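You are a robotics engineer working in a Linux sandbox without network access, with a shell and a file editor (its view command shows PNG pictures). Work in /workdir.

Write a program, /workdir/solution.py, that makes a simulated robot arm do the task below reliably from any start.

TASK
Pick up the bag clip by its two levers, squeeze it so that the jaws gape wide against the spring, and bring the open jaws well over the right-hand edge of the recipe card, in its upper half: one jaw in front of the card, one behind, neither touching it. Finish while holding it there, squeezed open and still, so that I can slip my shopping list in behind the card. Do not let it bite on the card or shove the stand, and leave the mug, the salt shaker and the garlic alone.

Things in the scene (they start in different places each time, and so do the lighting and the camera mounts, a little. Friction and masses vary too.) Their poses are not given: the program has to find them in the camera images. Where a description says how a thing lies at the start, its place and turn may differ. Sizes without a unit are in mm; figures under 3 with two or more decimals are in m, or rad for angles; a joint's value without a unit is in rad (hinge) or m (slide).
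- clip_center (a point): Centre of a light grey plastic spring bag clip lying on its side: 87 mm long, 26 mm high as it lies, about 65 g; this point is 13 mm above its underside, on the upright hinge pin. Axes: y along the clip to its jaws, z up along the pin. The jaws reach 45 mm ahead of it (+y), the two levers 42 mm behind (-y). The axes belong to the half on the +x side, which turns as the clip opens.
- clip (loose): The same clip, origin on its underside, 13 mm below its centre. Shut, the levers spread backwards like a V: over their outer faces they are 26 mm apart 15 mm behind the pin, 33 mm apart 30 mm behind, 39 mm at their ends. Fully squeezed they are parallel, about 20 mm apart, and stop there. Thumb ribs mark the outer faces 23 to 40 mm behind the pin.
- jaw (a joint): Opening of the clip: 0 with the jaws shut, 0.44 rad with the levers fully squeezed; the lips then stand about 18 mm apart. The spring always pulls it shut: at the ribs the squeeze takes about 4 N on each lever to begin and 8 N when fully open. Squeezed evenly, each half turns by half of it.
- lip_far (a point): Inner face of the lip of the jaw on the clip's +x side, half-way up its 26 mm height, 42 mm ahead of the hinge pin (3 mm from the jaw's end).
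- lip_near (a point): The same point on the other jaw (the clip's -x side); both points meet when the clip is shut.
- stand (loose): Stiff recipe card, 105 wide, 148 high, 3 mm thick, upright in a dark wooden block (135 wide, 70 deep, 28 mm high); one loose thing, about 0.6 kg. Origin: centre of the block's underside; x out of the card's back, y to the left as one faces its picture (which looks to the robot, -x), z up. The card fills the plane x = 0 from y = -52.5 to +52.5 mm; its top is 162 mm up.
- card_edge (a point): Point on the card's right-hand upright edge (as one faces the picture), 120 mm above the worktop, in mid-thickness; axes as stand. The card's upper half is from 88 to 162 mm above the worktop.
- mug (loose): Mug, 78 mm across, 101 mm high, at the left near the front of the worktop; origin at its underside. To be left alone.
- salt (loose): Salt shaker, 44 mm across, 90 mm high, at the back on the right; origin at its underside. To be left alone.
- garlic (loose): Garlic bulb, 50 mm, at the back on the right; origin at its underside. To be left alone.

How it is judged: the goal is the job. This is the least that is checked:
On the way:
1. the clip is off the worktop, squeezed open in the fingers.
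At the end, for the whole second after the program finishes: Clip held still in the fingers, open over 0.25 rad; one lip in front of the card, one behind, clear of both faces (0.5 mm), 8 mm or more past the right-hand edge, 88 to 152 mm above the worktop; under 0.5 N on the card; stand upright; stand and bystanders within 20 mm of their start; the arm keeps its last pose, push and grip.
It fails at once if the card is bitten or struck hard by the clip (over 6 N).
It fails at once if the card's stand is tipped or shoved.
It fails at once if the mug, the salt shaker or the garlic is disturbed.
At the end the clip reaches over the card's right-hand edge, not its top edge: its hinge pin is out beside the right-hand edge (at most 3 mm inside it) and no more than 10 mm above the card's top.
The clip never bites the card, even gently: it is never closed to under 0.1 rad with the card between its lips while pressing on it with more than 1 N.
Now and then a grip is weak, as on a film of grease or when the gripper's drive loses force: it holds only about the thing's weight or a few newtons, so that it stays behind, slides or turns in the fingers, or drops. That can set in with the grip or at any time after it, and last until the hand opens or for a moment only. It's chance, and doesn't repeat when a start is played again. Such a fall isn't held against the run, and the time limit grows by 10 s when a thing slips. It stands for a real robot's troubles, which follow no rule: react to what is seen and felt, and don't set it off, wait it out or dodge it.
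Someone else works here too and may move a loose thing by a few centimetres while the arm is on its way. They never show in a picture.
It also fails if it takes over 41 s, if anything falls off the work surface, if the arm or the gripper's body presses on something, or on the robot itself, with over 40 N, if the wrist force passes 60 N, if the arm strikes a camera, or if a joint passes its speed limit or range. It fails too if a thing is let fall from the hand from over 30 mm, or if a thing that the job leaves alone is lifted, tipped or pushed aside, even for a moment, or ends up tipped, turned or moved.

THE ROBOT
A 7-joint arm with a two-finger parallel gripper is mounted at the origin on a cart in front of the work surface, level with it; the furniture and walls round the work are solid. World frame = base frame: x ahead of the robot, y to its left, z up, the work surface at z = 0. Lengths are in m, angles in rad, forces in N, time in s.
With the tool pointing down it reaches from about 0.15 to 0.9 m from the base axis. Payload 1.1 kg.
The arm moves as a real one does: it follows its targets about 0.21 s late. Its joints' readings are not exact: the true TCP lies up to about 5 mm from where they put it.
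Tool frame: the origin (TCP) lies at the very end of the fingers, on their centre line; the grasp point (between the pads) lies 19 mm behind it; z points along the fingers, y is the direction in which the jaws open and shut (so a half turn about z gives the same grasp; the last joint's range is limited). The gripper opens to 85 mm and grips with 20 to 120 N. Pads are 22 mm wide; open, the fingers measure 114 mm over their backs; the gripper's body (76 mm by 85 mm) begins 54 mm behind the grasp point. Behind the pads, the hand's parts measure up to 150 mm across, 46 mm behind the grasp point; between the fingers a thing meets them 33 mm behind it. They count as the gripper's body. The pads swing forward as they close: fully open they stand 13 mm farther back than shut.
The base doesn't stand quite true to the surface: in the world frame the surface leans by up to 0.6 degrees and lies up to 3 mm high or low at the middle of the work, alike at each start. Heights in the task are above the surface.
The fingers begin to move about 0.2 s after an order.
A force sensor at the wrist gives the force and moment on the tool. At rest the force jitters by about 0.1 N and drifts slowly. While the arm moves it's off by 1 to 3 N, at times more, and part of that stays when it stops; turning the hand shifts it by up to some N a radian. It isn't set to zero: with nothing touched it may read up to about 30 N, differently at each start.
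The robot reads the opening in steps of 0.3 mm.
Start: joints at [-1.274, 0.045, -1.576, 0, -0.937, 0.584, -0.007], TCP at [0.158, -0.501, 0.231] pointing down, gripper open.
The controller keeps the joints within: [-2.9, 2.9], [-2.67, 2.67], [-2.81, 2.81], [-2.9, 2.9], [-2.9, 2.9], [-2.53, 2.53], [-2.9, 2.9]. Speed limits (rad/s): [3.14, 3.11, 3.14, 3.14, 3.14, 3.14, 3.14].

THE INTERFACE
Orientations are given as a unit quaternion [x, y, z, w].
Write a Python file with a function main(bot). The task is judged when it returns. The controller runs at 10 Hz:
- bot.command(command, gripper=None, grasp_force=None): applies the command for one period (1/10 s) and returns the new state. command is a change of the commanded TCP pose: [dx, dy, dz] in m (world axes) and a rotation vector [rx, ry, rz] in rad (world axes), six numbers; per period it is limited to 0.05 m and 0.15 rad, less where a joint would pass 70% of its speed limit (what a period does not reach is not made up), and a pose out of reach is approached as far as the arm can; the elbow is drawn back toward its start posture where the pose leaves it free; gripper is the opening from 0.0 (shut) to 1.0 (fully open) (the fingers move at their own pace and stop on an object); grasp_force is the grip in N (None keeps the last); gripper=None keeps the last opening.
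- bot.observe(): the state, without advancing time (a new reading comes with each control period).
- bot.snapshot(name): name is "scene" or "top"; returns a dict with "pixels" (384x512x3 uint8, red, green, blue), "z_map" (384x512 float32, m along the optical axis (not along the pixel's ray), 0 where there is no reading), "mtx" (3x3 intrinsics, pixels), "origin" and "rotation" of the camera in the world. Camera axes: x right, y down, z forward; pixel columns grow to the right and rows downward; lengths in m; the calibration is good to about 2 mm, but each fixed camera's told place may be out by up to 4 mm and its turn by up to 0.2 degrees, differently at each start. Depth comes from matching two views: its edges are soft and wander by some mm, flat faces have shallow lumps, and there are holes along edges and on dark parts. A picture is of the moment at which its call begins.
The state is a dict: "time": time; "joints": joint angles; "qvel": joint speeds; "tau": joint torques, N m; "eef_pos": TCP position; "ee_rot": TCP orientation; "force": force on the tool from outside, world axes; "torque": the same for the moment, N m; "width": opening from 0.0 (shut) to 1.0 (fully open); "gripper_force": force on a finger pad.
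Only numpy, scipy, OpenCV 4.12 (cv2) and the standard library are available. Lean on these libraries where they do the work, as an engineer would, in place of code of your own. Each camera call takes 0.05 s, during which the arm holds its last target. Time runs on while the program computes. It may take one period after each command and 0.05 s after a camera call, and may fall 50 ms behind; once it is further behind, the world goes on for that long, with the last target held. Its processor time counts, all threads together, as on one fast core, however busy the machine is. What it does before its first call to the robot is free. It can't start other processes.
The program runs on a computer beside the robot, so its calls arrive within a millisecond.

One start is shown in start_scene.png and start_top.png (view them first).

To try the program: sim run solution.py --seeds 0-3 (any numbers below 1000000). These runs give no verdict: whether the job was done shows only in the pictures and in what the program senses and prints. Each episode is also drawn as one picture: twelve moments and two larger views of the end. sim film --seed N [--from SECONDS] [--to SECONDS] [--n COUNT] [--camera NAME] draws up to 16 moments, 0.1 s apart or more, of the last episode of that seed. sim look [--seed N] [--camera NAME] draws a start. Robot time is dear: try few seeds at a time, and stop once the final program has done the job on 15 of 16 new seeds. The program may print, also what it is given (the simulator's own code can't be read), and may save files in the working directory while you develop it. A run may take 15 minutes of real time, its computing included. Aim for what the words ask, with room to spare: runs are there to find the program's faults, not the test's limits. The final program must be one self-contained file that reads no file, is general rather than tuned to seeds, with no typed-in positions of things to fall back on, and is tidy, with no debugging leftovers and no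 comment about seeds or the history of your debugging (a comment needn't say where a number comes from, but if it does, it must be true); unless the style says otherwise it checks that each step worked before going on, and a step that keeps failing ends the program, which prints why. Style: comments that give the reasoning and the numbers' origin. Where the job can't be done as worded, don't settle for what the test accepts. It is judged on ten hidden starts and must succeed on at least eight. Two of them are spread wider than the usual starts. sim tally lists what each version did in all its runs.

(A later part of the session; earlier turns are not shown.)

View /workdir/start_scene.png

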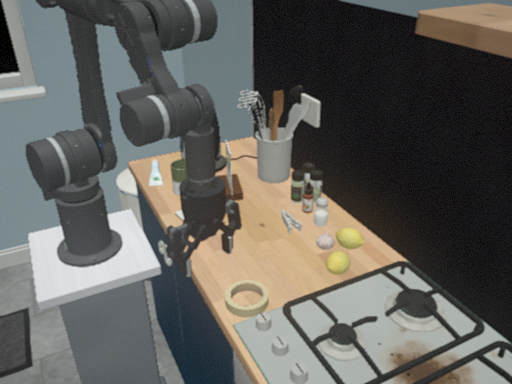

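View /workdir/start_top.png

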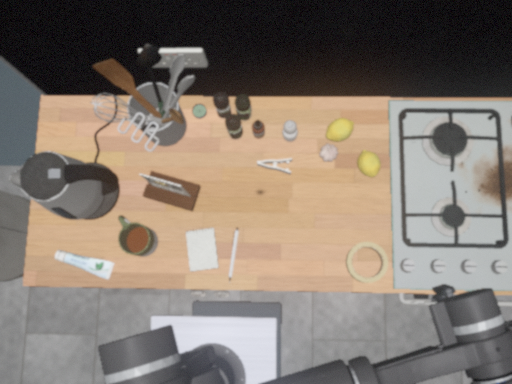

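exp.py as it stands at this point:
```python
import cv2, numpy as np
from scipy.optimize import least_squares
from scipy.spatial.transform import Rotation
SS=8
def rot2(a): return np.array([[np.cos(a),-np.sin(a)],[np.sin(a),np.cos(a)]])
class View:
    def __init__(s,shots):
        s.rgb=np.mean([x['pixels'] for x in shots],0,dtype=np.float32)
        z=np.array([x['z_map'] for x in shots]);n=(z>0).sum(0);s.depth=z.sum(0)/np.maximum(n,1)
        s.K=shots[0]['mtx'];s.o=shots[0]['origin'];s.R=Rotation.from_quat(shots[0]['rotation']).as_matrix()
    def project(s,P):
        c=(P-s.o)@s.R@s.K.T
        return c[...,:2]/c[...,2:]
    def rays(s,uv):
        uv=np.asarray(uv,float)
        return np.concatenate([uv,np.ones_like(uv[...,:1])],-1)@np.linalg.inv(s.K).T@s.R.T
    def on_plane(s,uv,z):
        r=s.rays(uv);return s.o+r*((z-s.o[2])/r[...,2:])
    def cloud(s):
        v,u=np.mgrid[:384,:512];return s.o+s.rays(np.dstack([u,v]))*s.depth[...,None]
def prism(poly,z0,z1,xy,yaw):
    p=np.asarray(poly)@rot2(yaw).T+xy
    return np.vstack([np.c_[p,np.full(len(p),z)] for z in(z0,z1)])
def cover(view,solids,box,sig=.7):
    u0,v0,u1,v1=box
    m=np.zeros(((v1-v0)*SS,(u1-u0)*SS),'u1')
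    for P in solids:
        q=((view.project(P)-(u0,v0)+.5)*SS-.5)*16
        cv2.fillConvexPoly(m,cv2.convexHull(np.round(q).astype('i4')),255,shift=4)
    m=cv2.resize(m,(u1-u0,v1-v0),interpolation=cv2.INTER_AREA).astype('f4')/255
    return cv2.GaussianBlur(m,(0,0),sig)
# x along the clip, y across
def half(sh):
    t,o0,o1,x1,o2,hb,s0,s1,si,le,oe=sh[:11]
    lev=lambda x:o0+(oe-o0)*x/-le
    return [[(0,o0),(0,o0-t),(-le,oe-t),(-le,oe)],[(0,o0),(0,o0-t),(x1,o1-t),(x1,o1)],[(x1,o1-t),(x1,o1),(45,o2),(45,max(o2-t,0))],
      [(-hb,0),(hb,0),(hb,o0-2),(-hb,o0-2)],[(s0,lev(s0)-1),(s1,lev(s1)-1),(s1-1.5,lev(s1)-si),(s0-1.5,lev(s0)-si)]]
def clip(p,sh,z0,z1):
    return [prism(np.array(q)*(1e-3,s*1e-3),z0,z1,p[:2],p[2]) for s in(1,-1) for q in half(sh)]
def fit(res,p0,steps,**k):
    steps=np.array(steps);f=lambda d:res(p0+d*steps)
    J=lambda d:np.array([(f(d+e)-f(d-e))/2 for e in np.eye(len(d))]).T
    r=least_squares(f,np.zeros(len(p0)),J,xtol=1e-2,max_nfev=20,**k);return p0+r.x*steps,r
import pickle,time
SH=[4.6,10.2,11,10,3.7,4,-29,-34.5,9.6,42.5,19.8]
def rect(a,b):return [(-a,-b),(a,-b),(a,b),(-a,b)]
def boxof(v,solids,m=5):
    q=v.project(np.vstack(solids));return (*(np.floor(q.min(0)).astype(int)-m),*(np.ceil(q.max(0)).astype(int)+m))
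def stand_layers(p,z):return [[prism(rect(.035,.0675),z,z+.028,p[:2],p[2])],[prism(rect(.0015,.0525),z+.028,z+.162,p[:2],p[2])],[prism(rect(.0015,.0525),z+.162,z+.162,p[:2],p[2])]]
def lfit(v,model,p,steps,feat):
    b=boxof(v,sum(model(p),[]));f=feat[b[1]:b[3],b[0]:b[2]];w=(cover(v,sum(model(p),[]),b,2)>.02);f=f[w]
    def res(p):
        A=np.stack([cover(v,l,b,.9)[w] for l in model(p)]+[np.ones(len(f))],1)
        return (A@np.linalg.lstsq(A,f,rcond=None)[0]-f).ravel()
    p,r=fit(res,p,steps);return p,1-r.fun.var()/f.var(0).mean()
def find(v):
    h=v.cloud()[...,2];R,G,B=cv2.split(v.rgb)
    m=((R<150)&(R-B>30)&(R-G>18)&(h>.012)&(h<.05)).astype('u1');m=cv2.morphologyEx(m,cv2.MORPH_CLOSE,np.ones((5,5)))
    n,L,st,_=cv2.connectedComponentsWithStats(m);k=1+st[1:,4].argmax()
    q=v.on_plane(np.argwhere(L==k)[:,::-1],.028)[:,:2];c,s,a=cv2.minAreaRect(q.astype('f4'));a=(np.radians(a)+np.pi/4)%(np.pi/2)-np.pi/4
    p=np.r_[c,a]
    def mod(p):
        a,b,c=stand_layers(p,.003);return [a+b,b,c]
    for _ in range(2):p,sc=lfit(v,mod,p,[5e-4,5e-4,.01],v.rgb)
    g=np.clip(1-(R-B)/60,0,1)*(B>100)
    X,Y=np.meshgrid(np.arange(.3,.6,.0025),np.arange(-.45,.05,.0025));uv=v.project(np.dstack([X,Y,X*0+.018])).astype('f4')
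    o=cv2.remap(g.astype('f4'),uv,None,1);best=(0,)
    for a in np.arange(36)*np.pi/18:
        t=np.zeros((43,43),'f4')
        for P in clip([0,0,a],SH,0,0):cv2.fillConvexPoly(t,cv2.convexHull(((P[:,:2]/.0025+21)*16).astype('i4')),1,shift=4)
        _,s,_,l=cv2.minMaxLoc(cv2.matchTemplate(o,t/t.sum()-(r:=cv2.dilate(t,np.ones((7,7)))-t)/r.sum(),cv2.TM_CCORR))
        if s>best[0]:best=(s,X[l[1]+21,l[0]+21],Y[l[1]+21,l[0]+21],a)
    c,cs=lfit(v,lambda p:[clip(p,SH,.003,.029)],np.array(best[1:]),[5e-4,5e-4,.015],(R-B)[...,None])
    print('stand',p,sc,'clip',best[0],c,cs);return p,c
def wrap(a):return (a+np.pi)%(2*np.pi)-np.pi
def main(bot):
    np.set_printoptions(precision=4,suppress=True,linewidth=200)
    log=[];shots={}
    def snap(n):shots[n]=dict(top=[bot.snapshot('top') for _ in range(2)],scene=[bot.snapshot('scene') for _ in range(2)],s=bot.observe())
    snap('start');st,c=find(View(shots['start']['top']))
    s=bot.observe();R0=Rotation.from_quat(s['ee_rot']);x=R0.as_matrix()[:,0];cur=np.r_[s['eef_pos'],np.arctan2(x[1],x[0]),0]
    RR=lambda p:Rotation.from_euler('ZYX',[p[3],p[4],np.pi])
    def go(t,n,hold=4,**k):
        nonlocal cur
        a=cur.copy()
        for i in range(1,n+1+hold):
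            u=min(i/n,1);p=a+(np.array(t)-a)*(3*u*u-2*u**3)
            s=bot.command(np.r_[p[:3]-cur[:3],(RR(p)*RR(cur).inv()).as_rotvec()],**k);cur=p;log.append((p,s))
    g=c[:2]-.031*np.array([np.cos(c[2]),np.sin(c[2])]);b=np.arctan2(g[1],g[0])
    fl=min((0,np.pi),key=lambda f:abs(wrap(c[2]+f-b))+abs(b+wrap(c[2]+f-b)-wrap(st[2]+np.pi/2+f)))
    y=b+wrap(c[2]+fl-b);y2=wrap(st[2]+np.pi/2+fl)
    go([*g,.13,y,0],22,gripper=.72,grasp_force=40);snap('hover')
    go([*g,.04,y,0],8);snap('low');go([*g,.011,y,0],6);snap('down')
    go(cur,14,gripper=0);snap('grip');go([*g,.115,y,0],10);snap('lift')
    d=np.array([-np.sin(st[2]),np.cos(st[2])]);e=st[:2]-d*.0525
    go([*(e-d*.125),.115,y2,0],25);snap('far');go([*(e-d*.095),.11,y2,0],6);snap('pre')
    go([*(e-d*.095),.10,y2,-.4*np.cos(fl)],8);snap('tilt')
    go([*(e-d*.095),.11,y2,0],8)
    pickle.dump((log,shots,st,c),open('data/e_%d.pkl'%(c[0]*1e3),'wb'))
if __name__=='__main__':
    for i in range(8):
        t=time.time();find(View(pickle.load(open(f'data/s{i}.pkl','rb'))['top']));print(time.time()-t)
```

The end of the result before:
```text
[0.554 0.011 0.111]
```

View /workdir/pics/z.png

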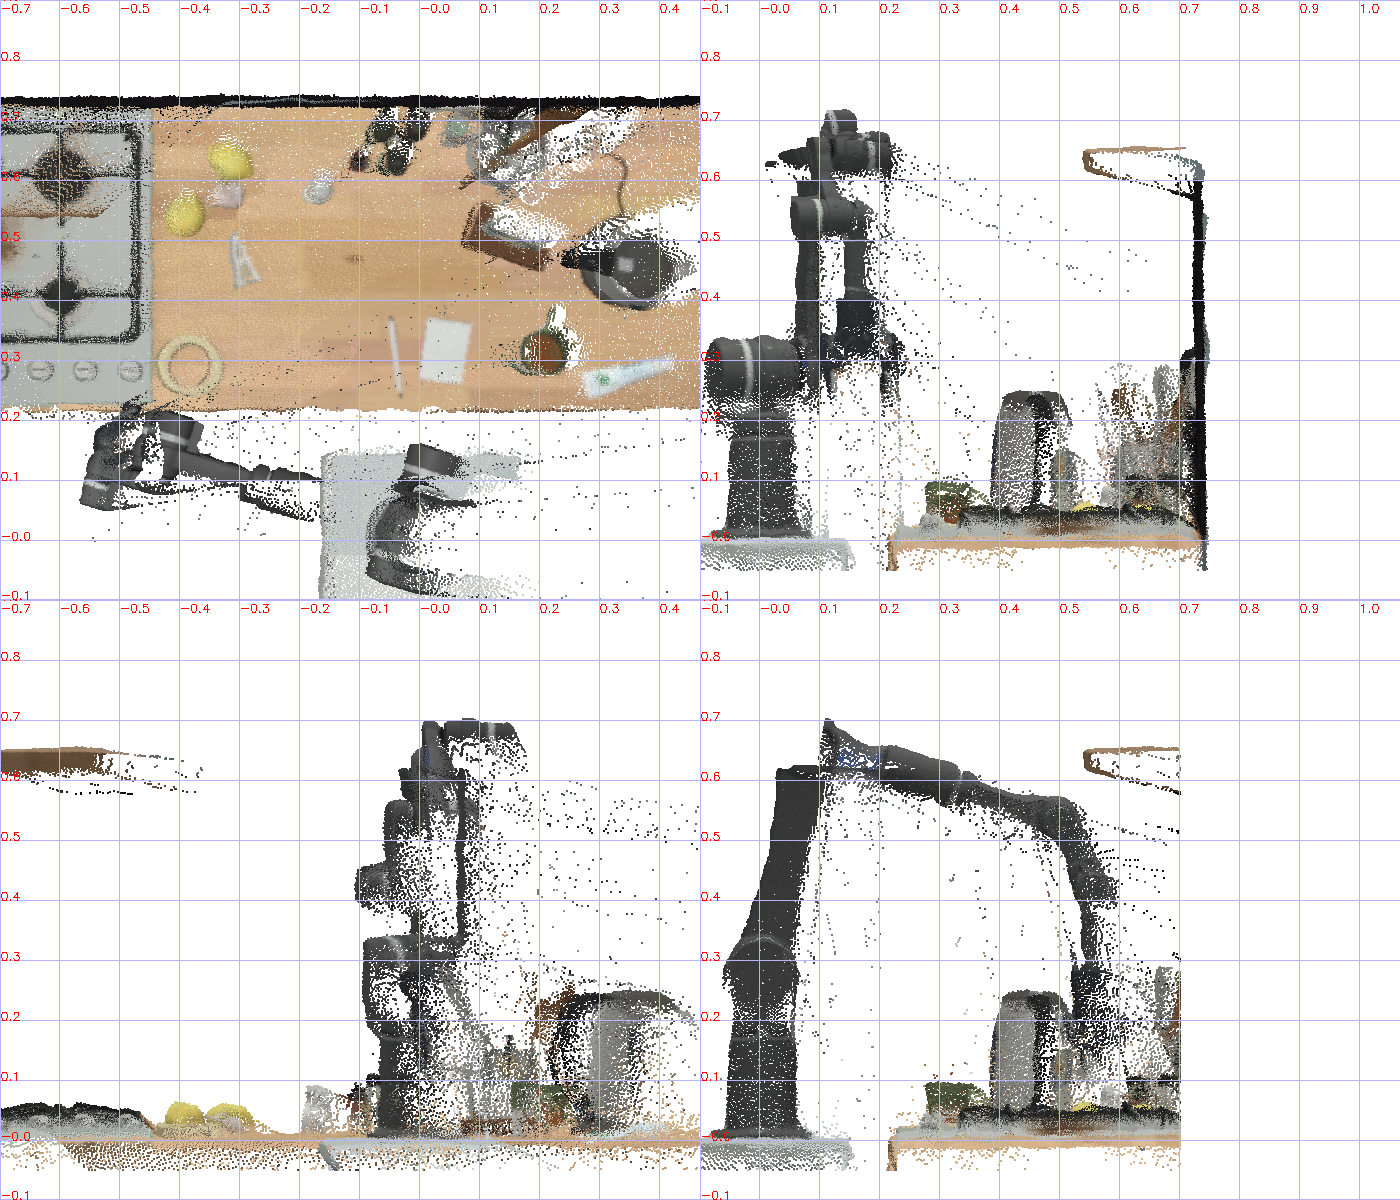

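```bash
cd /workdir; cat > solution.py <<'E'
"""Hold the bag clip, squeezed open, over the right-hand edge of the recipe card.

The open lips leave 7.5 mm on each side of the card, while the errors of camera
and arm together can pass 10 mm. So the held clip and the card are measured in
the same top picture, where those errors cancel, and the arm moves by the
difference. An upright hand hides both from that camera, so the hand leans back,
away from the jaws; it also grasps with that lean, which leaves the clip level.

Depth is too soft for millimetres: it gives only the worktop and the obstacles.
Poses come from fitting rendered shapes to the colour pictures.

Units are m, rad, N and s. Sizes are from the task text unless noted otherwise.
A thing on the worktop has the pose (x, y, yaw); the hand has (x, y, z, yaw, tilt).
"""
from collections import namedtuple

import cv2
import numpy as np
from scipy import ndimage
from scipy.optimize import least_squares
from scipy.spatial.transform import Rotation

cv2.setNumThreads(1)  # every thread's time is charged, so more threads gain nothing

# The clip. Its frame here: origin at its centre, x towards the jaws, z along the pin.
CLIP_HEIGHT = 0.026
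LIP_AHEAD = 0.042
FULL_GAPE = 0.44
GRIP_BEHIND = 0.030  # on the thumb ribs, with the 22 mm pads wholly on the levers
# One half of the shut clip as convex pieces, in mm, fitted to top-camera pictures.
CLIP_HALF = [np.array(piece) / 1000 for piece in (
    [(0, 10.2), (0, 5.6), (-42.5, 15.2), (-42.5, 19.8)],    # lever
    [(-29, 15.8), (-34.5, 17), (-36, 8.4), (-30.5, 7.2)],   # its stop
    [(-4, 0), (4, 0), (4, 8.2), (-4, 8.2)],                 # hinge
    [(0, 10.2), (0, 5.6), (10, 6.4), (10, 11)],             # root of the jaw
    [(10, 6.4), (10, 11), (45, 3.7), (45, 0)])]             # jaw

# The stand: half depth, half width, height of the top.
BLOCK = (0.035, 0.0675, 0.028)
CARD = (0.0015, 0.0525, 0.162)

# The hand.
STROKE = 0.085
OPENING = 0.064       # 12 mm to spare on each side of the 39 mm lever ends
GRIP_FORCE = 40.0     # five times what the spring needs
SQUEEZED = (0.015, 0.0225)  # the opening read 18 mm in trials with the levers on their stops
TIP_CLEARANCE = 0.007  # fingertips over the worktop: more than the arm's 5 mm error
PAD_SWING = 0.0025    # about how far the pads swing forward during the squeeze
LEAN = 0.38           # in trials 0.4 rad left both jaws and card in full view

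# The goal. Depths are those of the lips past the card's edge.
LIP_HEIGHTS = (0.122, 0.135)  # middle of the upper half; higher if something is underneath
STANDOFF_DEPTH = -0.060  # safe even if the stand was moved a few centimetres meanwhile
GATE_DEPTH = -0.018      # where the last alignment is made
FINAL_DEPTH = 0.023      # 8 mm are required; the hinge would meet the edge at 38 mm
MAX_SLIP = 0.3           # a clip turned further than this in the pads is grasped afresh

AMPLE_ROOM = 0.025    # clearance that is good enough to stop looking for a better plan
LEAST_ROOM = 0.006    # clearance below which a plan is refused
PERIOD = 0.1
SETTLE_STEPS = 4      # twice the arm's lag
ATTEMPTS = 4


class StepFailed(Exception):
    """A step's check did not pass; the message says which."""


# ---------------------------------------------------------------- geometry

def wrap(angle):
    return (angle + np.pi) % (2 * np.pi) - np.pi


def frame(yaw, tilt=0.0):
    """Rotation by yaw about z, then by tilt about the new y (positive dips x)."""
    cy, sy, ct, st = np.cos(yaw), np.sin(yaw), np.cos(tilt), np.sin(tilt)
    return np.array([[cy * ct, -sy, cy * st], [sy * ct, cy, sy * st], [-st, 0, ct]])


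def prism(outline, low, high):
    return np.array([(x, y, z) for z in (low, high) for x, y in outline])


def cuboid(half_x, half_y, low, high):
    return prism([(i * half_x, j * half_y) for i in (-1, 1) for j in (-1, 1)], low, high)


def clip_solids(gape):
    """Corners of the clip's convex pieces: (piece, corner, xyz), the top corners last."""
    half = np.array([prism(p, -CLIP_HEIGHT / 2, CLIP_HEIGHT / 2) for p in CLIP_HALF])
    half = half @ frame(gape / 2).T
    return np.concatenate([half, half * (1, -1, 1)])


SHUT_CLIP, OPEN_CLIP = clip_solids(0.0), clip_solids(FULL_GAPE)
# Front to back as seen from above: the card's bright top edge, the card, the block.
STAND_SOLIDS = np.array([cuboid(*CARD[:2], CARD[2], CARD[2]),
                         cuboid(*CARD[:2], BLOCK[2], CARD[2]),
                         cuboid(*BLOCK[:2], 0.0, BLOCK[2])])


def hand_solids(opening):
    """Boxes round fingers, linkage, body and wrist tube; z runs up from the TCP."""
    return np.array([cuboid(0.012, opening / 2 + 0.015, 0.0, 0.040),
                     cuboid(0.018, opening / 2 + 0.028, 0.040, 0.060),
                     cuboid(0.020, opening / 4 + 0.054, 0.060, 0.110),
                     cuboid(0.040, 0.043, 0.073, 0.270)])


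class Hold(namedtuple("Hold", "side lean offset slip")):
    """How the clip sits in the hand.

    side: +1 or -1, the jaws point along this sign of the hand's x axis.
    lean: how far the hand leant back when it took the level clip.
    offset: from the TCP to the gripped point of the levers, in the hand's frame.
    slip: how far the jaws have since turned downwards about that point.
    """

    def place(self, hand, points):
        """World positions of points given in the clip's frame."""
        turn = frame(0.0 if self.side > 0 else np.pi, self.lean + self.slip)
        in_hand = (np.asarray(points) + (GRIP_BEHIND, 0, 0)) @ turn.T + self.offset
        return in_hand @ frame(*hand[3:]).T + hand[:3]

    def lips(self, hand):
        return self.place(hand, (LIP_AHEAD, 0, 0))


def hand_pose(position, heading, lean, side):
    """Hand pose for jaws pointing along heading, and the last joint's angle in it.

    That angle is about the base joint's less the yaw. In trials the base joint
    pointed at a spot 0.57 m up the tool axis. The yaw is unwrapped around it, so
    a straight blend between two poses does not run through the joint's stop.
    """
    yaw, tilt = heading + (0.0 if side > 0 else np.pi), -side * lean
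    x, y, _ = position + 0.57 * frame(yaw, tilt)[:, 2]
    base = np.arctan2(y, x)
    last_joint = wrap(base - yaw)
    return np.r_[position, base - last_joint, tilt], last_joint


# ---------------------------------------------------------------- pictures

class View:
    """A few averaged frames of one camera, with the pixels sorted by colour."""

    SUPERSAMPLE = 8
    BLUR = 0.9  # pixels; fitted to the top camera's pictures

    def __init__(self, bot, name, frames=1):
        shots = [bot.snapshot(name) for _ in range(frames)]
        self.rgb = np.mean([s["pixels"] for s in shots], axis=0, dtype=np.float32)
        depths = np.array([s["z_map"] for s in shots])
        self.depth = depths.sum(0) / np.maximum((depths > 0).sum(0), 1)
        self.origin = shots[0]["origin"]
        self.matrix = shots[0]["mtx"] @ Rotation.from_quat(shots[0]["rotation"]).as_matrix().T

        # Colours are judged against the orange worktop, as the lighting varies. In the
        # pictures the block is about half as bright as it, and the clip has no colour.
        red, blue = self.rgb[..., 0], self.rgb[..., 2]
        sample = self.rgb[::4, ::4]
        self.wood_colour = np.median(sample[sample[..., 0] - sample[..., 2] > 35], axis=0)
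        self.brightness = red / self.wood_colour[0]
        tint = (red - blue) / (red + 1) / (1 - self.wood_colour[2] / self.wood_colour[0])
        self.wood = (tint > 0.6) & (self.brightness > 0.75)
        self.brown = (tint > 0.8) & (self.brightness < 0.72) & (self.brightness > 0.25)
        self.grey = (tint < 0.5) & (self.brightness > 0.55)

    def project(self, points):
        q = (points - self.origin) @ self.matrix.T
        return q[..., :2] / q[..., 2:]

    def cloud(self):
        """World point of each pixel; NaN where there is no reading."""
        v, u = np.indices(self.depth.shape)
        z = np.where(self.depth > 0, self.depth, np.nan)
        return np.dstack([u * z, v * z, z]) @ np.linalg.inv(self.matrix).T + self.origin

    def sample(self, image, points):
        """Values of an image at a grid of world points."""
        where = self.project(points).astype(np.float32)
        return cv2.remap(image.astype(np.float32), where, None, cv2.INTER_LINEAR)

    def window(self, solids, margin):
        """Slices of the picture that hold the solids with a margin of pixels."""
        uv = self.project(np.reshape(solids, (-1, 3)))
        low, high = uv.min(0).astype(int) - margin, uv.max(0).astype(int) + margin + 2
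        if (low < 0).any() or (high > self.depth.shape[::-1]).any():
            raise StepFailed("the thing looked for is outside the picture")
        return np.s_[low[1]:high[1], low[0]:high[0]]

    def render(self, layers, window):
        """Share of each pixel covered by the first layer, by the first two, and so on."""
        rows, cols = window
        size = np.array([cols.stop - cols.start, rows.stop - rows.start])
        canvas = np.zeros(size[::-1] * self.SUPERSAMPLE, np.uint8)
        shares = []
        for solids in layers:
            uv = (self.project(solids) - (cols.start, rows.start) + 0.5) * self.SUPERSAMPLE - 0.5
            for corners in np.round(uv * 16).astype(np.int32):
                cv2.fillConvexPoly(canvas, cv2.convexHull(corners), 255, shift=4)
            share = cv2.resize(canvas, size, interpolation=cv2.INTER_AREA) / np.float32(255)
            shares.append(cv2.GaussianBlur(share, (0, 0), self.BLUR))
        return shares

    def silhouette(self, solids, margin):
        """Mask of the solids in the whole picture, grown by a margin of pixels."""
        mask = np.zeros(self.depth.shape, np.uint8)
        for corners in np.round(self.project(solids)).astype(np.int32):
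            cv2.fillConvexPoly(mask, cv2.convexHull(corners), 1)
        return grow(mask, margin)


def grow(mask, margin):
    return cv2.dilate(mask.astype(np.uint8), np.ones((2 * margin + 1,) * 2, np.uint8)) > 0


def fit_shape(view, image, layers_at, start, steps, hidden=None, backdrop=None):
    """Fit a shape's parameters to an image; return them and the share of variance explained.

    layers_at(parameters) lists the shape's layers from front to back. Each layer's
    colour, and the background's, is solved for at every step. backdrop is what lies
    behind, if not plain. steps are parameter changes worth about a fifth of a pixel.
    """
    window = view.window(np.concatenate(layers_at(start)), 6)
    used = grow(view.render(layers_at(start), window)[-1] > 0.3, 3)
    if hidden is not None:
        used &= ~hidden[window]
    if used.sum() < 60:
        return start, 0.0
    seen = image[window][used]

    def residual(delta):
        shares = [s[used] for s in view.render(layers_at(start + delta * steps), window)]
        wanted = seen
        if backdrop is not None:
            wanted = seen - backdrop[window][used] * (1 - shares[-1][:, None])
        basis = np.column_stack(shares + [np.ones(len(seen))])
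        return (basis @ np.linalg.lstsq(basis, wanted, rcond=None)[0] - wanted).ravel()

    def jacobian(delta):  # whole steps, since the rendering does not respond to tiny ones
        return np.column_stack([(residual(delta + e) - residual(delta - e)) / 2
                                for e in np.eye(len(start))])

    result = least_squares(residual, np.zeros(len(start)), jacobian, x_scale=5.0,
                           loss="soft_l1", f_scale=15.0, ftol=2e-3, xtol=1e-2, max_nfev=10)
    return start + result.x * steps, 1 - np.mean(result.fun ** 2) / seen.var(0).mean()


# ---------------------------------------------------------------- the scene

class Scene:
    """Worktop, clip, stand and obstacles, surveyed with the arm out of the way."""

    CELL = 0.0025  # about one pixel of the top camera

    def __init__(self, bot):
        self.top, self.side = View(bot, "top", 3), View(bot, "scene", 2)
        cloud = self.top.cloud()
        # The two cameras' height errors are independent, so their mean is better than either.
        plane, flat = self._fit_worktop(cloud[self.top.wood])
        self.plane = (plane + self._fit_worktop(self.side.cloud()[self.side.wood])[0]) / 2
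        self.low, self.high = np.percentile(flat[:, :2], [0.3, 99.7], axis=0)
        self.grid = np.dstack(np.meshgrid(*[np.arange(a, b, self.CELL)
                                            for a, b in zip(self.low, self.high)]))
        height = np.nan_to_num(cloud[..., 2] - cloud[..., :2] @ plane[:2] - plane[2])
        self.stand = self._find_stand(self.top, grow(height > CARD[2] + 0.03, 2))
        self.clip = self._find_clip(height)
        known = (self.top.silhouette(self.lying(SHUT_CLIP, self.clip), 3)
                 | self.top.silhouette(self.lying(STAND_SOLIDS, self.stand), 3))
        self.bare = self.top.wood | known
        self.clutter = self._columns(cloud[(height > 0.014) & ~grow(known, 1) & ~self.top.brown
                                           | (height > 0.04) & ~grow(known, 1)])
        # What lies behind the held clip in later pictures, as a difference from plain wood.
        self.backdrop = np.where(known[..., None], 0, self.top.rgb - self.top.wood_colour)

    @staticmethod
    def _fit_worktop(points):
        """Plane z = a x + b y + c through wood-coloured points, and the points on it."""
        points = points[np.abs(points[:, 2]) < 0.025][::5]
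        if len(points) < 500:
            raise StepFailed("the worktop is not in view")
        for _ in range(3):
            basis = np.c_[points[:, :2], np.ones(len(points))]
            plane = np.linalg.lstsq(basis, points[:, 2], rcond=None)[0]
            error = basis @ plane - points[:, 2]
            points = points[np.abs(error) < 2.5 * error.std()]
        return plane, points

    def _columns(self, points):
        """Points over the worktop, thinned to 8 mm and filled in downwards (unseen from above)."""
        points = points[(points[:, 0] > self.low[0] + 0.04) & (points[:, 0] < self.high[0] - 0.02)]
        points = np.vstack([points - (0, 0, drop) for drop in np.arange(0, 0.1, 0.024)])
        cells = np.round(points[points[:, 2] > 0.01] / 0.008).astype(int)
        return cells[np.unique(cells @ (1, 1 << 10, 1 << 20), return_index=True)[1]] * 0.008

    def above(self, xy, height):
        """World points at a height over the worktop."""
        z = xy @ self.plane[:2] + self.plane[2] + height
        return np.concatenate([xy, np.asarray(z)[..., None]], axis=-1)

    def lying(self, solids, pose):
        """A thing's solids, resting on the worktop at a pose."""
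        return solids @ frame(pose[2]).T + self.above(pose[:2], -solids[..., 2].min())

    def _search(self, evidence, solids, yaws, allowed=True, stride=1):
        """Pose whose footprint holds the most evidence and whose surroundings hold the least."""
        cell = self.CELL * stride
        radius = int(np.linalg.norm(solids[..., :2], axis=-1).max() / cell) + 4
        evidence = np.ascontiguousarray(evidence[::stride, ::stride])
        best_score, best_pose = -np.inf, None
        for yaw in yaws:
            inside = np.zeros((2 * radius + 1,) * 2, np.float32)
            for corners in ((solids @ frame(yaw).T)[..., :2] / cell + radius) * 16:
                cv2.fillConvexPoly(inside, cv2.convexHull(corners.astype(np.int32)), 1, shift=4)
            ring = grow(inside, 3) - inside
            score = cv2.filter2D(evidence, -1, inside / inside.sum() - ring / ring.sum()) * allowed
            peak = np.unravel_index(score.argmax(), score.shape)
            if score[peak] > best_score:
                best_score, best_pose = score[peak], np.r_[self.grid[::stride, ::stride][peak], yaw]
        return best_pose

    def _find_clip(self, height):
        view, grid = self.top, self.above(self.grid, CLIP_HEIGHT / 2)
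        # Soft depth shows the clip at about half its height; paper is lower, the salt higher.
        raised = view.sample(cv2.blur(height, (5, 5)), grid)
        allowed = (raised > 0.003) & (raised < 0.04)
        evidence = view.sample(view.grey, grid)
        # Red less blue is the same on the clip's lit top and on its shaded walls.
        tint = view.rgb[..., :1] - view.rgb[..., 2:]
        for _ in range(3):
            guess = self._search(evidence, SHUT_CLIP, np.radians(np.arange(0, 360, 10)), allowed)
            pose, quality = fit_shape(view, tint, lambda p: [self.lying(SHUT_CLIP, p)],
                                      guess, (5e-4, 5e-4, 0.015))
            if quality > 0.75:
                return pose
            allowed &= np.linalg.norm(self.grid - guess[:2], axis=-1) > 0.02
        raise StepFailed("no clip is to be seen lying on its side")

    def _find_stand(self, view, hidden):
        evidence = view.sample((view.brown * 1.0 - view.wood) * ~hidden,
                               self.above(self.grid, BLOCK[2]))
        # The picture faces the robot, which settles the block's half-turn symmetry.
        pose = self._search(evidence, STAND_SOLIDS[2:], np.arange(-1.2, 1.21, 0.1), stride=2)
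        for _ in range(2):  # the second pass picks its pixels around a good pose
            pose, quality = fit_shape(view, view.rgb, lambda p: self.lying(STAND_SOLIDS, p)[:, None],
                                      pose, (5e-4, 5e-4, 0.01), hidden)
        if quality < 0.7:
            raise StepFailed(f"the card's stand is not to be seen (fit {quality:.2f})")
        return pose

    def card_frame(self):
        """Foot of the card's right-hand edge, and axes: out of its back, into the card, up."""
        axes = frame(self.stand[2])
        return self.above(self.stand[:2] - CARD[1] * axes[:2, 1], 0.0), axes

    def clip_has_moved(self, view):
        """Whether the side camera, which sees under the hand, finds wood where the clip was."""
        solids = self.lying(SHUT_CLIP, self.clip)
        near = view.silhouette(solids, 4)  # 4 pixels allow for the cameras' disagreement
        was, now = near & self.side.grey, near & view.grey
        changed = (was & view.wood).sum() + (now & self.side.wood).sum()
        return changed > 0.25 * max(was.sum(), now.sum(), 40)

    def coarse_hold(self, view, before, hand, hold):
        """Slip angle and pixel shift that best lay the held clip over newly grey pixels."""
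        reach = 5  # pixels: 12 mm, the errors of camera and arm together
        fresh = np.abs(view.brightness - before.brightness) > 0.1
        evidence = np.float32(view.grey & (fresh | ~before.grey)) - (view.wood | view.brown)
        found = []
        for slip in (0.0, 0.25, 0.5, 0.8, 1.1, 1.45):
            solids = hold._replace(slip=slip).place(hand, OPEN_CLIP)
            share = view.render([solids], view.window(solids, 2))[0]
            score = cv2.matchTemplate(evidence[view.window(solids, 2 + reach)],
                                      np.float32(share > 0.5), cv2.TM_CCORR)
            _, peak, _, place = cv2.minMaxLoc(score)
            found.append((peak, slip, place))
        _, slip, place = max(found)
        return slip, np.array(place) - reach

    def measure(self, view, hand, hold):
        """Find the stand and the held clip in one top picture; return the corrected hold.

        The corrected offset takes up the errors of camera and arm as well, so that
        hold.lips() is right relative to the card.
        """
        axes = frame(*hand[3:])
        arm = (grow(view.cloud()[..., 2] > CARD[2] + 0.04, 3)
               | view.silhouette(hand_solids(SQUEEZED[1]) @ axes.T + hand[:3], 2))
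        self.stand = self._find_stand(view, arm | view.silhouette(hold.place(hand, OPEN_CLIP), 4))
        stand = self.lying(STAND_SOLIDS, self.stand)
        hidden = arm | view.silhouette(stand[:2], 2)

        def moved(p):
            return hold._replace(offset=hold.offset + (p[0], p[1], 0) @ axes, slip=p[2])

        def layers_at(p):  # the lit top, then the shaded walls
            solids = moved(p).place(hand, OPEN_CLIP)
            return [solids[:, 4:], solids]

        backdrop = self.backdrop.copy()
        window = view.window(stand, 4)
        block_colour = np.median(view.rgb[window][view.brown[window]], axis=0)
        backdrop[window] += (view.render([stand[2:]], window)[0][..., None]
                             * (block_colour - view.wood_colour))

        view.grey &= ~hidden
        _, shift = self.coarse_hold(view, self.top, hand, hold, (hold.slip,))
        lips = hold.lips(hand)
        pixels_per_mm = (view.project(lips + 0.001 * np.eye(3)[:2]) - view.project(lips)).T
        guess = np.r_[0.001 * np.linalg.solve(pixels_per_mm, shift), hold.slip]
        best, quality = fit_shape(view, view.rgb, layers_at, guess, (5e-4, 5e-4, 0.05),
                                  hidden, backdrop)
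        if quality < 0.5:
            raise StepFailed(f"the open clip is not to be seen in the hand (fit {quality:.2f})")
        return moved(best)

    def room(self, poses, hold=None):
        """Least clearance of the hand, and of the clip if one is held, over some poses."""
        y, z = np.meshgrid(np.linspace(-1, 1, 12), np.linspace(0, 1, 12))
        card = np.dstack([0 * y, y * CARD[1], z * CARD[2]])
        block = np.dstack([(2 * z - 1) * BLOCK[0], y * BLOCK[1], 0 * y + BLOCK[2]])
        points = np.vstack([self.clutter, *self.lying(np.vstack([card, block]), self.stand)])
        boxes = hand_solids(SQUEEZED[1] if hold else OPENING)
        least = 0.1
        for pose in poses:
            axes = frame(*pose[3:])
            near = points[np.abs(points[:, :2] - pose[:2]).max(1) < 0.18]
            pairs = [((near - pose[:3]) @ axes, box) for box in boxes]
            if hold:
                centre = hold.place(pose, np.zeros(3))
                clip_axes = (hold.place(pose, np.eye(3)) - centre).T
                pairs.append(((near - centre) @ clip_axes, OPEN_CLIP.reshape(-1, 3)))
            for local, box in pairs:
                outside = local - np.clip(local, box.min(0), box.max(0))
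                least = np.linalg.norm(outside, axis=1).min(initial=least)
            # The wall rises from the worktop's back edge. In the depth pictures the
            # wrist's motors are 0.31 m up the tool axis and reach about 0.1 m from it.
            least = min(least, self.high[0] - (pose[0] + 0.31 * axes[0, 2] + 0.1))
        return least


# ---------------------------------------------------------------- planning

def first_with_room(options, room_of, what):
    """The first option with ample clearance, or else the one with the most."""
    tried = []
    for option in options:
        room = room_of(option)
        if room >= AMPLE_ROOM:
            return option
        tried.append((room, option))
    room, option = max(tried, key=lambda pair: pair[0], default=(0.0, None))
    if room < LEAST_ROOM:
        raise StepFailed(f"there is no room {what}")
    return option


def raised(pose, rise):
    return pose + (0, 0, rise, 0, 0)


def card_pose(scene, hold, depth, height):
    """Hand pose that puts the lips astride the card's plane, depth past its edge."""
    foot, axes = scene.card_frame()
    goal = foot + axes @ (0, depth, height)
    pose, _ = hand_pose(goal, scene.stand[2] + np.pi / 2, LEAN, hold.side)
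    pose[:3] += goal - hold.lips(pose)
    return pose


def plan_grasp(scene):
    """Grasp pose, side and lean: as near the final lean as the clip's neighbours allow."""
    heading = scene.clip[2]
    ahead = frame(heading)[:2, 0]
    foot, axes = scene.card_frame()
    standoff = foot + axes[:, 1] * (STANDOFF_DEPTH - LIP_AHEAD - GRIP_BEHIND)
    options = []
    for lean in (LEAN, 0.28, 0.18, 0.08, 0.0, -0.12):
        # The pads' lower corners clear the worktop, and their centre line crosses
        # the gripped point at two thirds of the levers' height.
        tip = TIP_CLEARANCE + 0.011 * abs(np.sin(lean))
        behind = GRIP_BEHIND - (2 / 3 * CLIP_HEIGHT - tip) * np.tan(lean)
        position = scene.above(scene.clip[:2] - behind * ahead, tip)
        sides = []
        for side in (1, -1):  # take the one that keeps the last joint furthest from its stops
            pose, joint_here = hand_pose(position, heading, lean, side)
            _, joint_there = hand_pose(standoff, scene.stand[2] + np.pi / 2, LEAN, side)
            sides.append((max(abs(joint_here), abs(joint_there)), side, pose))
        _, side, pose = min(sides)
        options.append((pose, side, lean))
    return first_with_room(options, lambda o: scene.room([raised(o[0], r) for r in (0, 0.03, 0.06, 0.1)]),
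                           "for the hand round the clip's levers")


def plan_route(scene, start, goal, hold=None):
    """Waypoints to the goal: straight, round by the open side, or over the top."""
    routes = [[goal]]
    for aside in ((0, -0.05), (-0.06, -0.03)):
        routes.append([(start + goal) / 2 + (*aside, 0, 0, 0), goal])
    for rise in (0.0, 0.05, 0.1):
        level = max(start[2], goal[2]) + rise
        routes.append([raised(start, level - start[2]), raised(goal, level - goal[2]), goal])

    def room_of(route):
        legs = [np.linspace(a, b, 12) for a, b in zip([start] + route, route)]
        return scene.room(np.vstack(legs), hold)

    # No route can have more room than its two ends.
    enough = min(AMPLE_ROOM, scene.room([start, goal], hold) - 0.002)
    rooms = []
    for route in routes:
        rooms.append(room_of(route))
        if rooms[-1] >= max(enough, LEAST_ROOM):
            return route
    return routes[-1] if max(rooms) < LEAST_ROOM else routes[int(np.argmax(rooms))]


# ---------------------------------------------------------------- the arm

class Arm:
    """Smooth moves of the commanded pose, with the grip and the wrist force watched."""

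    FLIP = np.diag([1.0, -1.0, -1.0])  # from the hand's frame (z up) to the tool's (z down)

    def __init__(self, bot):
        self.bot = bot
        self.state = bot.observe()
        self.target = np.zeros(5)
        self.target = self.pose()
        self.holding = False

    def pose(self):
        """The measured pose, with its yaw unwrapped around the target's."""
        axes = Rotation.from_quat(self.state["ee_rot"]).as_matrix()
        yaw = self.target[3] + wrap(np.arctan2(axes[1, 0], axes[0, 0]) - self.target[3])
        return np.r_[self.state["eef_pos"], yaw, -np.arcsin(axes[2, 0])]

    def opening(self):
        return self.state["width"] * STROKE

    def step(self, pose, opening=None):
        turn = Rotation.from_matrix(frame(*pose[3:]) @ frame(*self.target[3:]).T).as_rotvec()
        self.state = self.bot.command(np.r_[pose[:3] - self.target[:3], turn],
                                      None if opening is None else opening / STROKE, GRIP_FORCE)
        self.target = np.array(pose)
        if self.holding:
            self.check_grip()

    def check_grip(self):
        force = self.state["gripper_force"]
        if not SQUEEZED[0] < self.opening() < SQUEEZED[1] or force < GRIP_FORCE / 4:
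            raise StepFailed(f"the levers are not held squeezed "
                             f"({self.opening() * 1000:.0f} mm, {force:.0f} N)")

    def wait(self, steps=SETTLE_STEPS, opening=None):
        for _ in range(steps):
            self.step(self.target, opening)

    def move(self, goal, speed=0.2, max_force=15.0):
        """Ease to the goal at a mean speed; stop and return False if something is met.

        The easing peaks at 1.5 times the mean, so 0.9 rad/s of yaw stays within the
        0.15 rad per period. Tilting is slower because it swings the whole arm.
        """
        start, force = self.target, self.state["force"]
        change = goal - start
        distance = np.linalg.norm(change[:3])
        seconds = max(distance / speed, np.hypot(change[3] / 0.9, change[4] / 0.5),
                      2.5 * np.sqrt(distance), 2 * PERIOD)  # the root limits it to 1 m/s^2
        steps = int(np.ceil(seconds / PERIOD))
        for u in np.arange(1, steps + 1) / steps:
            self.step(start + change * u * u * (3 - 2 * u))
            if np.linalg.norm(self.state["force"] - force) > max_force:
                self.stop()
                return False
        return True

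    def stop(self):
        """Take back the part of the move that the lagging arm has not made yet."""
        here = np.r_[self.state["eef_pos"], self.target[3:]]
        steps = int(np.linalg.norm(here - self.target) / 0.04) + 1
        for pose in np.linspace(self.target, here, steps + 1)[1:]:
            self.step(pose)

    def travel(self, waypoints, speed=0.2, max_force=15.0):
        """Move through free space, come to rest, and make up what the controller left out."""
        for _ in range(3):
            for goal in waypoints:
                if not self.move(goal, speed, max_force):
                    raise StepFailed("the hand met something on its way")
            self.wait()
            error = np.abs(self.pose() - self.target)
            if error[:3].max() < 0.005 and error[3:].max() < 0.03:
                return
            self.wait()
            self.target, waypoints = self.pose(), waypoints[-1:]
        raise StepFailed("the arm cannot reach the pose")


# ---------------------------------------------------------------- the job

class Job:
    def __init__(self, bot):
        self.bot, self.arm = bot, Arm(bot)
        self.home = self.arm.target  # out of the top camera's way
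        self.scene = self.hold = None

    def pick(self):
        """Take the clip by its levers, squeeze it fully open and lift it."""
        arm = self.arm
        self.scene = scene = Scene(self.bot)
        grasp, side, lean = plan_grasp(scene)
        arm.wait(1, OPENING)
        # Look twice: with the fingertips just over the clip, and with them round it.
        approach = plan_route(scene, arm.target, raised(grasp, 0.11)) + [raised(grasp, 0.04)]
        for waypoints, speed, max_force in ((approach, 0.22, 15.0), ([grasp], 0.05, 6.0)):
            arm.travel(waypoints, speed, max_force)
            if scene.clip_has_moved(View(self.bot, "scene")):
                raise StepFailed("the clip was moved")

        # Closing gradually lets the clip centre itself; rising meanwhile keeps the
        # pads' forward swing from pressing it into the worktop.
        for opening, rise in zip(np.linspace(0.046, 0.016, 7), np.linspace(0, PAD_SWING, 7)):
            arm.step(raised(grasp, rise), opening)
        arm.wait(SETTLE_STEPS, 0.0)
        hand = arm.pose()
        axes = frame(*hand[3:])
        gripped = scene.above(scene.clip[:2] - GRIP_BEHIND * frame(scene.clip[2])[:2, 0],
                              CLIP_HEIGHT / 2)
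        self.hold = Hold(side, lean, (gripped - hand[:3]) @ axes * (1, 0, 1), 0.0)
        arm.check_grip()
        arm.holding = True
        arm.travel([raised(grasp, 0.11)])  # the clip then passes over the 90 mm salt shaker
        self.check_droop()

    def droop(self):
        """How far the clip has turned in the pads, which only the side camera shows well."""
        view = View(self.bot, "scene")
        return self.scene.coarse_hold(view, self.scene.side, self.arm.pose(), self.hold,
                                      (0.0, 0.25, 0.5, 0.8, 1.1, 1.45))[0]

    def check_droop(self):
        slip = self.droop()
        if slip > MAX_SLIP:
            raise StepFailed(f"the clip has turned {slip:.1f} rad in the fingers")

    def lips_on_card(self):
        """Middle of the lips: off the card's plane, past its edge, over the worktop."""
        foot, axes = self.scene.card_frame()
        return (self.hold.lips(self.arm.pose()) - foot) @ axes

    def look(self):
        self.hold = self.scene.measure(View(self.bot, "top", 2), self.arm.pose(), self.hold)
        if abs(self.hold.slip) > MAX_SLIP:
            raise StepFailed(f"the clip has turned {self.hold.slip:.1f} rad in the fingers")
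        return self.lips_on_card()

    def present(self):
        """Carry the clip beside the card, line it up by sight and slide it over the edge."""
        arm, scene = self.arm, self.scene
        height = first_with_room(
            LIP_HEIGHTS,
            lambda h: scene.room([card_pose(scene, self.hold, d, h)
                                  for d in (STANDOFF_DEPTH, -0.04)], self.hold),
            "beside the card")

        def pose_at(depth):
            return card_pose(scene, self.hold, depth, height)

        arm.travel(plan_route(scene, arm.target, pose_at(STANDOFF_DEPTH), self.hold), 0.15)
        self.check_droop()
        self.look()
        arm.travel([pose_at(GATE_DEPTH)], 0.06, 4.0)
        for _ in range(4):
            off_plane, depth, _ = self.look()
            # The arm rests about 1 mm off its target, so it is moved by differences.
            change = pose_at(GATE_DEPTH) - arm.pose()
            if abs(off_plane) < 0.002 and abs(depth - GATE_DEPTH) < 0.008 and abs(change[3]) < 0.04:
                break
            arm.travel([arm.target + change], 0.06, 4.0)
        else:
            raise StepFailed("the jaws do not line up with the card")

        # A clip that points upwards brings its hinge nearer the edge, so it goes less deep.
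        pitch = abs(LEAN - self.hold.lean - self.hold.slip)
        final = FINAL_DEPTH - 0.01 * pitch
        for _ in range(3):
            arm.travel([arm.target + pose_at(final) - arm.pose()], 0.035, 3.0)
            off_plane, depth, level = self.look()
            if abs(off_plane) < 0.003 and abs(depth - final) < 0.006:
                arm.wait(1)  # a last check of the grip
                print(f"Holding the clip open: lips {depth * 1000:.0f} mm past the edge, "
                      f"{off_plane * 1000:+.1f} mm off centre, {level * 1000:.0f} mm up.")
                return
            if abs(off_plane) > 0.007:  # too far out to be astride the card
                break
        raise StepFailed("the jaws are not centred over the card's edge")

    def set_down(self):
        """Lay a badly held clip on the nearest bare patch of the worktop."""
        arm, scene = self.arm, self.scene
        hold = self.hold._replace(slip=self.droop())
        bare = scene.top.sample(scene.bare, scene.above(scene.grid, 0.0)) > 0.5
        bare = ndimage.binary_closing(bare, iterations=4)  # knots in the wood don't count
        bare &= np.linalg.norm(scene.grid - scene.stand[:2], axis=-1) > 0.09
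        space = ndimage.distance_transform_edt(bare) * scene.CELL
        spots = scene.grid[space >= min(0.09, space.max())]
        centre = hold.place(arm.target, np.zeros(3))
        spot = spots[np.linalg.norm(spots - centre[:2], axis=1).argmin()]

        # Lean so as to level the clip, as far as the wrist allows.
        pose = arm.target.copy()
        pose[4] = -hold.side * min(hold.lean + hold.slip, 0.7)
        pose[:2] += spot - hold.place(pose, np.zeros(3))[:2]
        arm.travel([pose])
        lowest = min(hold.place(pose, OPEN_CLIP)[..., 2].min(), pose[2] - 0.008)
        drop = lowest - scene.above(spot, 0.0)[2]
        if arm.move(raised(pose, min(0.02 - drop, 0.0)), 0.1, 5.0):
            arm.move(raised(pose, -drop), 0.03, 4.0)
        arm.wait(2)

    def back_off(self):
        """Draw the jaws straight back off the card if they are at it."""
        self.arm.holding = False
        if self.hold:
            off_plane, depth, level = self.lips_on_card()
            if abs(off_plane) < 0.03 and depth > GATE_DEPTH - 0.01 and level > 0.06:
                away = self.scene.card_frame()[1][:, 1] * (STANDOFF_DEPTH - depth)
                for _ in range(4):  # no easing: the jaws may be closing
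                    self.arm.step(self.arm.target + np.r_[away / 4, 0, 0])
        self.arm.wait(3)

    def start_over(self):
        """Put down what is still held and clear the top camera's view for a new survey."""
        arm, scene = self.arm, self.scene
        if scene is None:
            return
        if self.hold:
            if arm.opening() > 0.004 and arm.target[2] > scene.above(arm.target[:2], 0.025)[2]:
                self.set_down()
            for opening in np.linspace(max(arm.opening(), 0.024), OPENING, 5):
                arm.wait(1, opening)  # gradually, so that the spring doesn't flick the clip
            arm.wait(1)
            self.hold = None
        clear = raised(arm.target, max(0.13 - arm.target[2], 0.0))
        arm.move(clear, max_force=np.inf)  # a contact force may be letting go
        # Only the base turns on the way back, which saves winding the last joint to and fro.
        swing = np.arctan2(self.home[1], self.home[0]) - arm.state["joints"][0]
        arm.travel(plan_route(scene, clear, np.r_[self.home[:3], clear[3] + swing, 0.0]), 0.25)


def main(bot):
    job = Job(bot)
    for attempt in range(1, ATTEMPTS + 1):
        try:
            if attempt > 1:
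                job.start_over()
            job.pick()
            job.present()
            return
        except StepFailed as failure:
            print(f"Attempt {attempt} failed at {job.arm.state['time']:.1f} s: {failure}.")
            job.back_off()
    print("Giving up: the clip is not over the card.")
E
python3 - <<'E'
s=open('/workdir/solution.py').read()
s=s.replace("def coarse_hold(self, view, before, hand, hold):","def coarse_hold(self, view, before, hand, hold, slips):").replace("        for slip in (0.0, 0.25, 0.5, 0.8, 1.1, 1.45):","        for slip in slips:")
s=s.replace("view.window(np.concatenate(layers_at(start)), 6)","view.window(np.vstack([layer.reshape(-1, 3) for layer in layers_at(start)]), 6)")
s=s.replace('''    FLIP = np.diag([1.0, -1.0, -1.0])  # from the hand's frame (z up) to the tool's (z down)

''','')
s=s.replace('''cloud[(height > 0.014) & ~grow(known, 1) & ~self.top.brown
                                           | (height > 0.04) & ~grow(known, 1)])''','''cloud[solid & ~grow(known, 1)])''')
s=s.replace("        self.clutter = self._col","        solid = ndimage.binary_opening(height > 0.015, np.ones((3, 3)))  # no stray readings\n        self.clutter = self._col")
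open('/workdir/solution.py','w').write(s)
E
cat > dbg_tail.py <<'E'

# ---- development wrapper
import pickle as _pk, time as _t, traceback as _tb
np.set_printoptions(precision=3,suppress=True,linewidth=200)
_L=[]
class _Rec:
    def __init__(s,b):s.b=b;s.ev=[]
    def observe(s):r=s.b.observe();s.ev.append(('o',r));return r
    def command(s,*a):r=s.b.command(*a);s.ev.append(('c',r));return r
    def snapshot(s,n):r=s.b.snapshot(n);s.ev.append((n,r));return r
def _w(o,n,f):
    g=o[n] if isinstance(o,dict) else getattr(o,n)
    def h(*a,**k):
        r=g(*a,**k);f(a,r);return r
    o.__setitem__(n,h) if isinstance(o,dict) else setattr(o,n,h)
_q=[]
_w(globals(),'fit_shape',lambda a,r:_q.append(round(float(r[1]),2)))
def _pq():r=list(_q);_q.clear();return r
_w(globals(),'plan_grasp',lambda a,r:print('clip',a[0].clip,'stand',a[0].stand,'side/lean',r[1:],'room %.3f'%a[0].room([r[0]]),_pq()))
_w(globals(),'plan_route',lambda a,r:len(r)>1 and print('route',len(r)))
_w(Job,'look',lambda a,r:(print(' look %.1f'%a[0].arm.state['time'],np.round(r*1e3,1),'off',np.round(a[0].hold.offset*1e3,1),'slip %.2f'%a[0].hold.slip,_pq(),'F',np.round(a[0].arm.state['force'],1))))
_w(Job,'droop',lambda a,r:r and print(' droop %.1f'%a[0].arm.state['time'],r))
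_J=[]
_w(Job,'__init__',lambda a,r:_J.append(a[0]))
_main=main
def main(bot):
    b=_Rec(bot)
    try:_main(b)
    except Exception as e:print('EXC',repr(e),_tb.format_exc()[-500:]);raise
    finally:
        if not getattr(bot,'replay',0):
            n='data/r_%06d.pkl'%(abs(b.ev[1][1]['origin'][0])*1e6);_pk.dump(b.ev,open(n,'wb'));print(n,'max|j7| %.2f'%max(abs(r['joints'][6]) for k,r in b.ev if k in'oc'))
E
cat > off.py <<'E'
import pickle,time,sys
exec(open('solution.py').read()+open('dbg_tail.py').read())
class B:
    def __init__(s,d):s.d=d;s.i=0
    def snapshot(s,n):s.i+=1;return s.d[n][s.i%4]
    def observe(s):return s.d['state']
for i in range(8):
    b=B(pickle.load(open(f'data/s{i}.pkl','rb')));t=time.process_time();sc=Scene(b);t1=time.process_time();g=plan_grasp(sc);plan_route(sc,Arm(b).target,raised(g[0],.11));print(g[0],len(sc.clutter),sc.low,sc.high,'%.2f %.2f'%(t1-t,time.process_time()-t1))
E
OPENBLAS_NUM_THREADS=1 python3 off.py
```

```text
clip [ 0.502 -0.245  4.941] stand [ 0.517 -0.062 -0.389] side/lean (-1, 0.18) room 0.035 [0.93, 0.93, 0.98]
[ 0.495 -0.218  0.016  1.799  0.18 ] 17668 [ 0.23  -0.598] [0.733 0.484] 0.27 0.03
clip [ 0.464 -0.295  5.961] stand [0.503 0.15  0.355] side/lean (1, 0.38) room 0.063 [0.93, 0.93, 0.95]
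[ 0.438 -0.287  0.012 -0.322 -0.38 ] 16764 [ 0.223 -0.637] [0.73  0.492] 0.28 0.02
clip [ 0.481 -0.343  4.735] stand [ 0.463  0.005 -0.324] side/lean (-1, 0.38) room 0.032 [0.96, 0.96, 0.98]
[ 0.48  -0.316  0.01   1.594  0.38 ] 15962 [ 0.23  -0.585] [0.737 0.488] 0.24 0.02
clip [ 0.442 -0.213  3.167] stand [ 0.486 -0.032 -0.315] side/lean (-1, 0.18) room 0.028 [0.94, 0.94, 0.97]
[ 0.471 -0.212  0.013  0.025  0.18 ] 17209 [ 0.225 -0.59 ] [0.731 0.483] 0.24 0.03
clip [ 0.436 -0.288  1.172] stand [ 0.495 -0.032 -0.338] side/lean (-1, 0.38) room 0.038 [0.92, 0.93, 0.97]
[ 0.425 -0.313  0.012 -1.969  0.38 ] 16360 [ 0.222 -0.533] [0.727 0.486] 0.20 0.02
clip [ 0.396 -0.288  4.116] stand [0.485 0.056 0.296] side/lean (-1, 0.38) room 0.074 [0.92, 0.92, 0.97]
[ 0.412 -0.265  0.013  0.974  0.38 ] 17146 [ 0.228 -0.451] [0.73  0.487] 0.20 0.02
clip [ 0.433 -0.113  3.758] stand [0.472 0.086 0.039] side/lean (-1, -0.12) room 0.028 [0.92, 0.92, 0.96]
[ 0.459 -0.095  0.016  0.616 -0.12 ] 17640 [ 0.226 -0.477] [0.73  0.483] 0.20 0.04
clip [ 0.422 -0.218  0.374] stand [ 0.456  0.088 -0.216] side/lean (-1, 0.38) room 0.073 [0.94, 0.94, 0.98]
[ 0.396 -0.228  0.013 -2.768  0.38 ] 18619 [ 0.225 -0.452] [0.728 0.482] 0.19 0.02
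```

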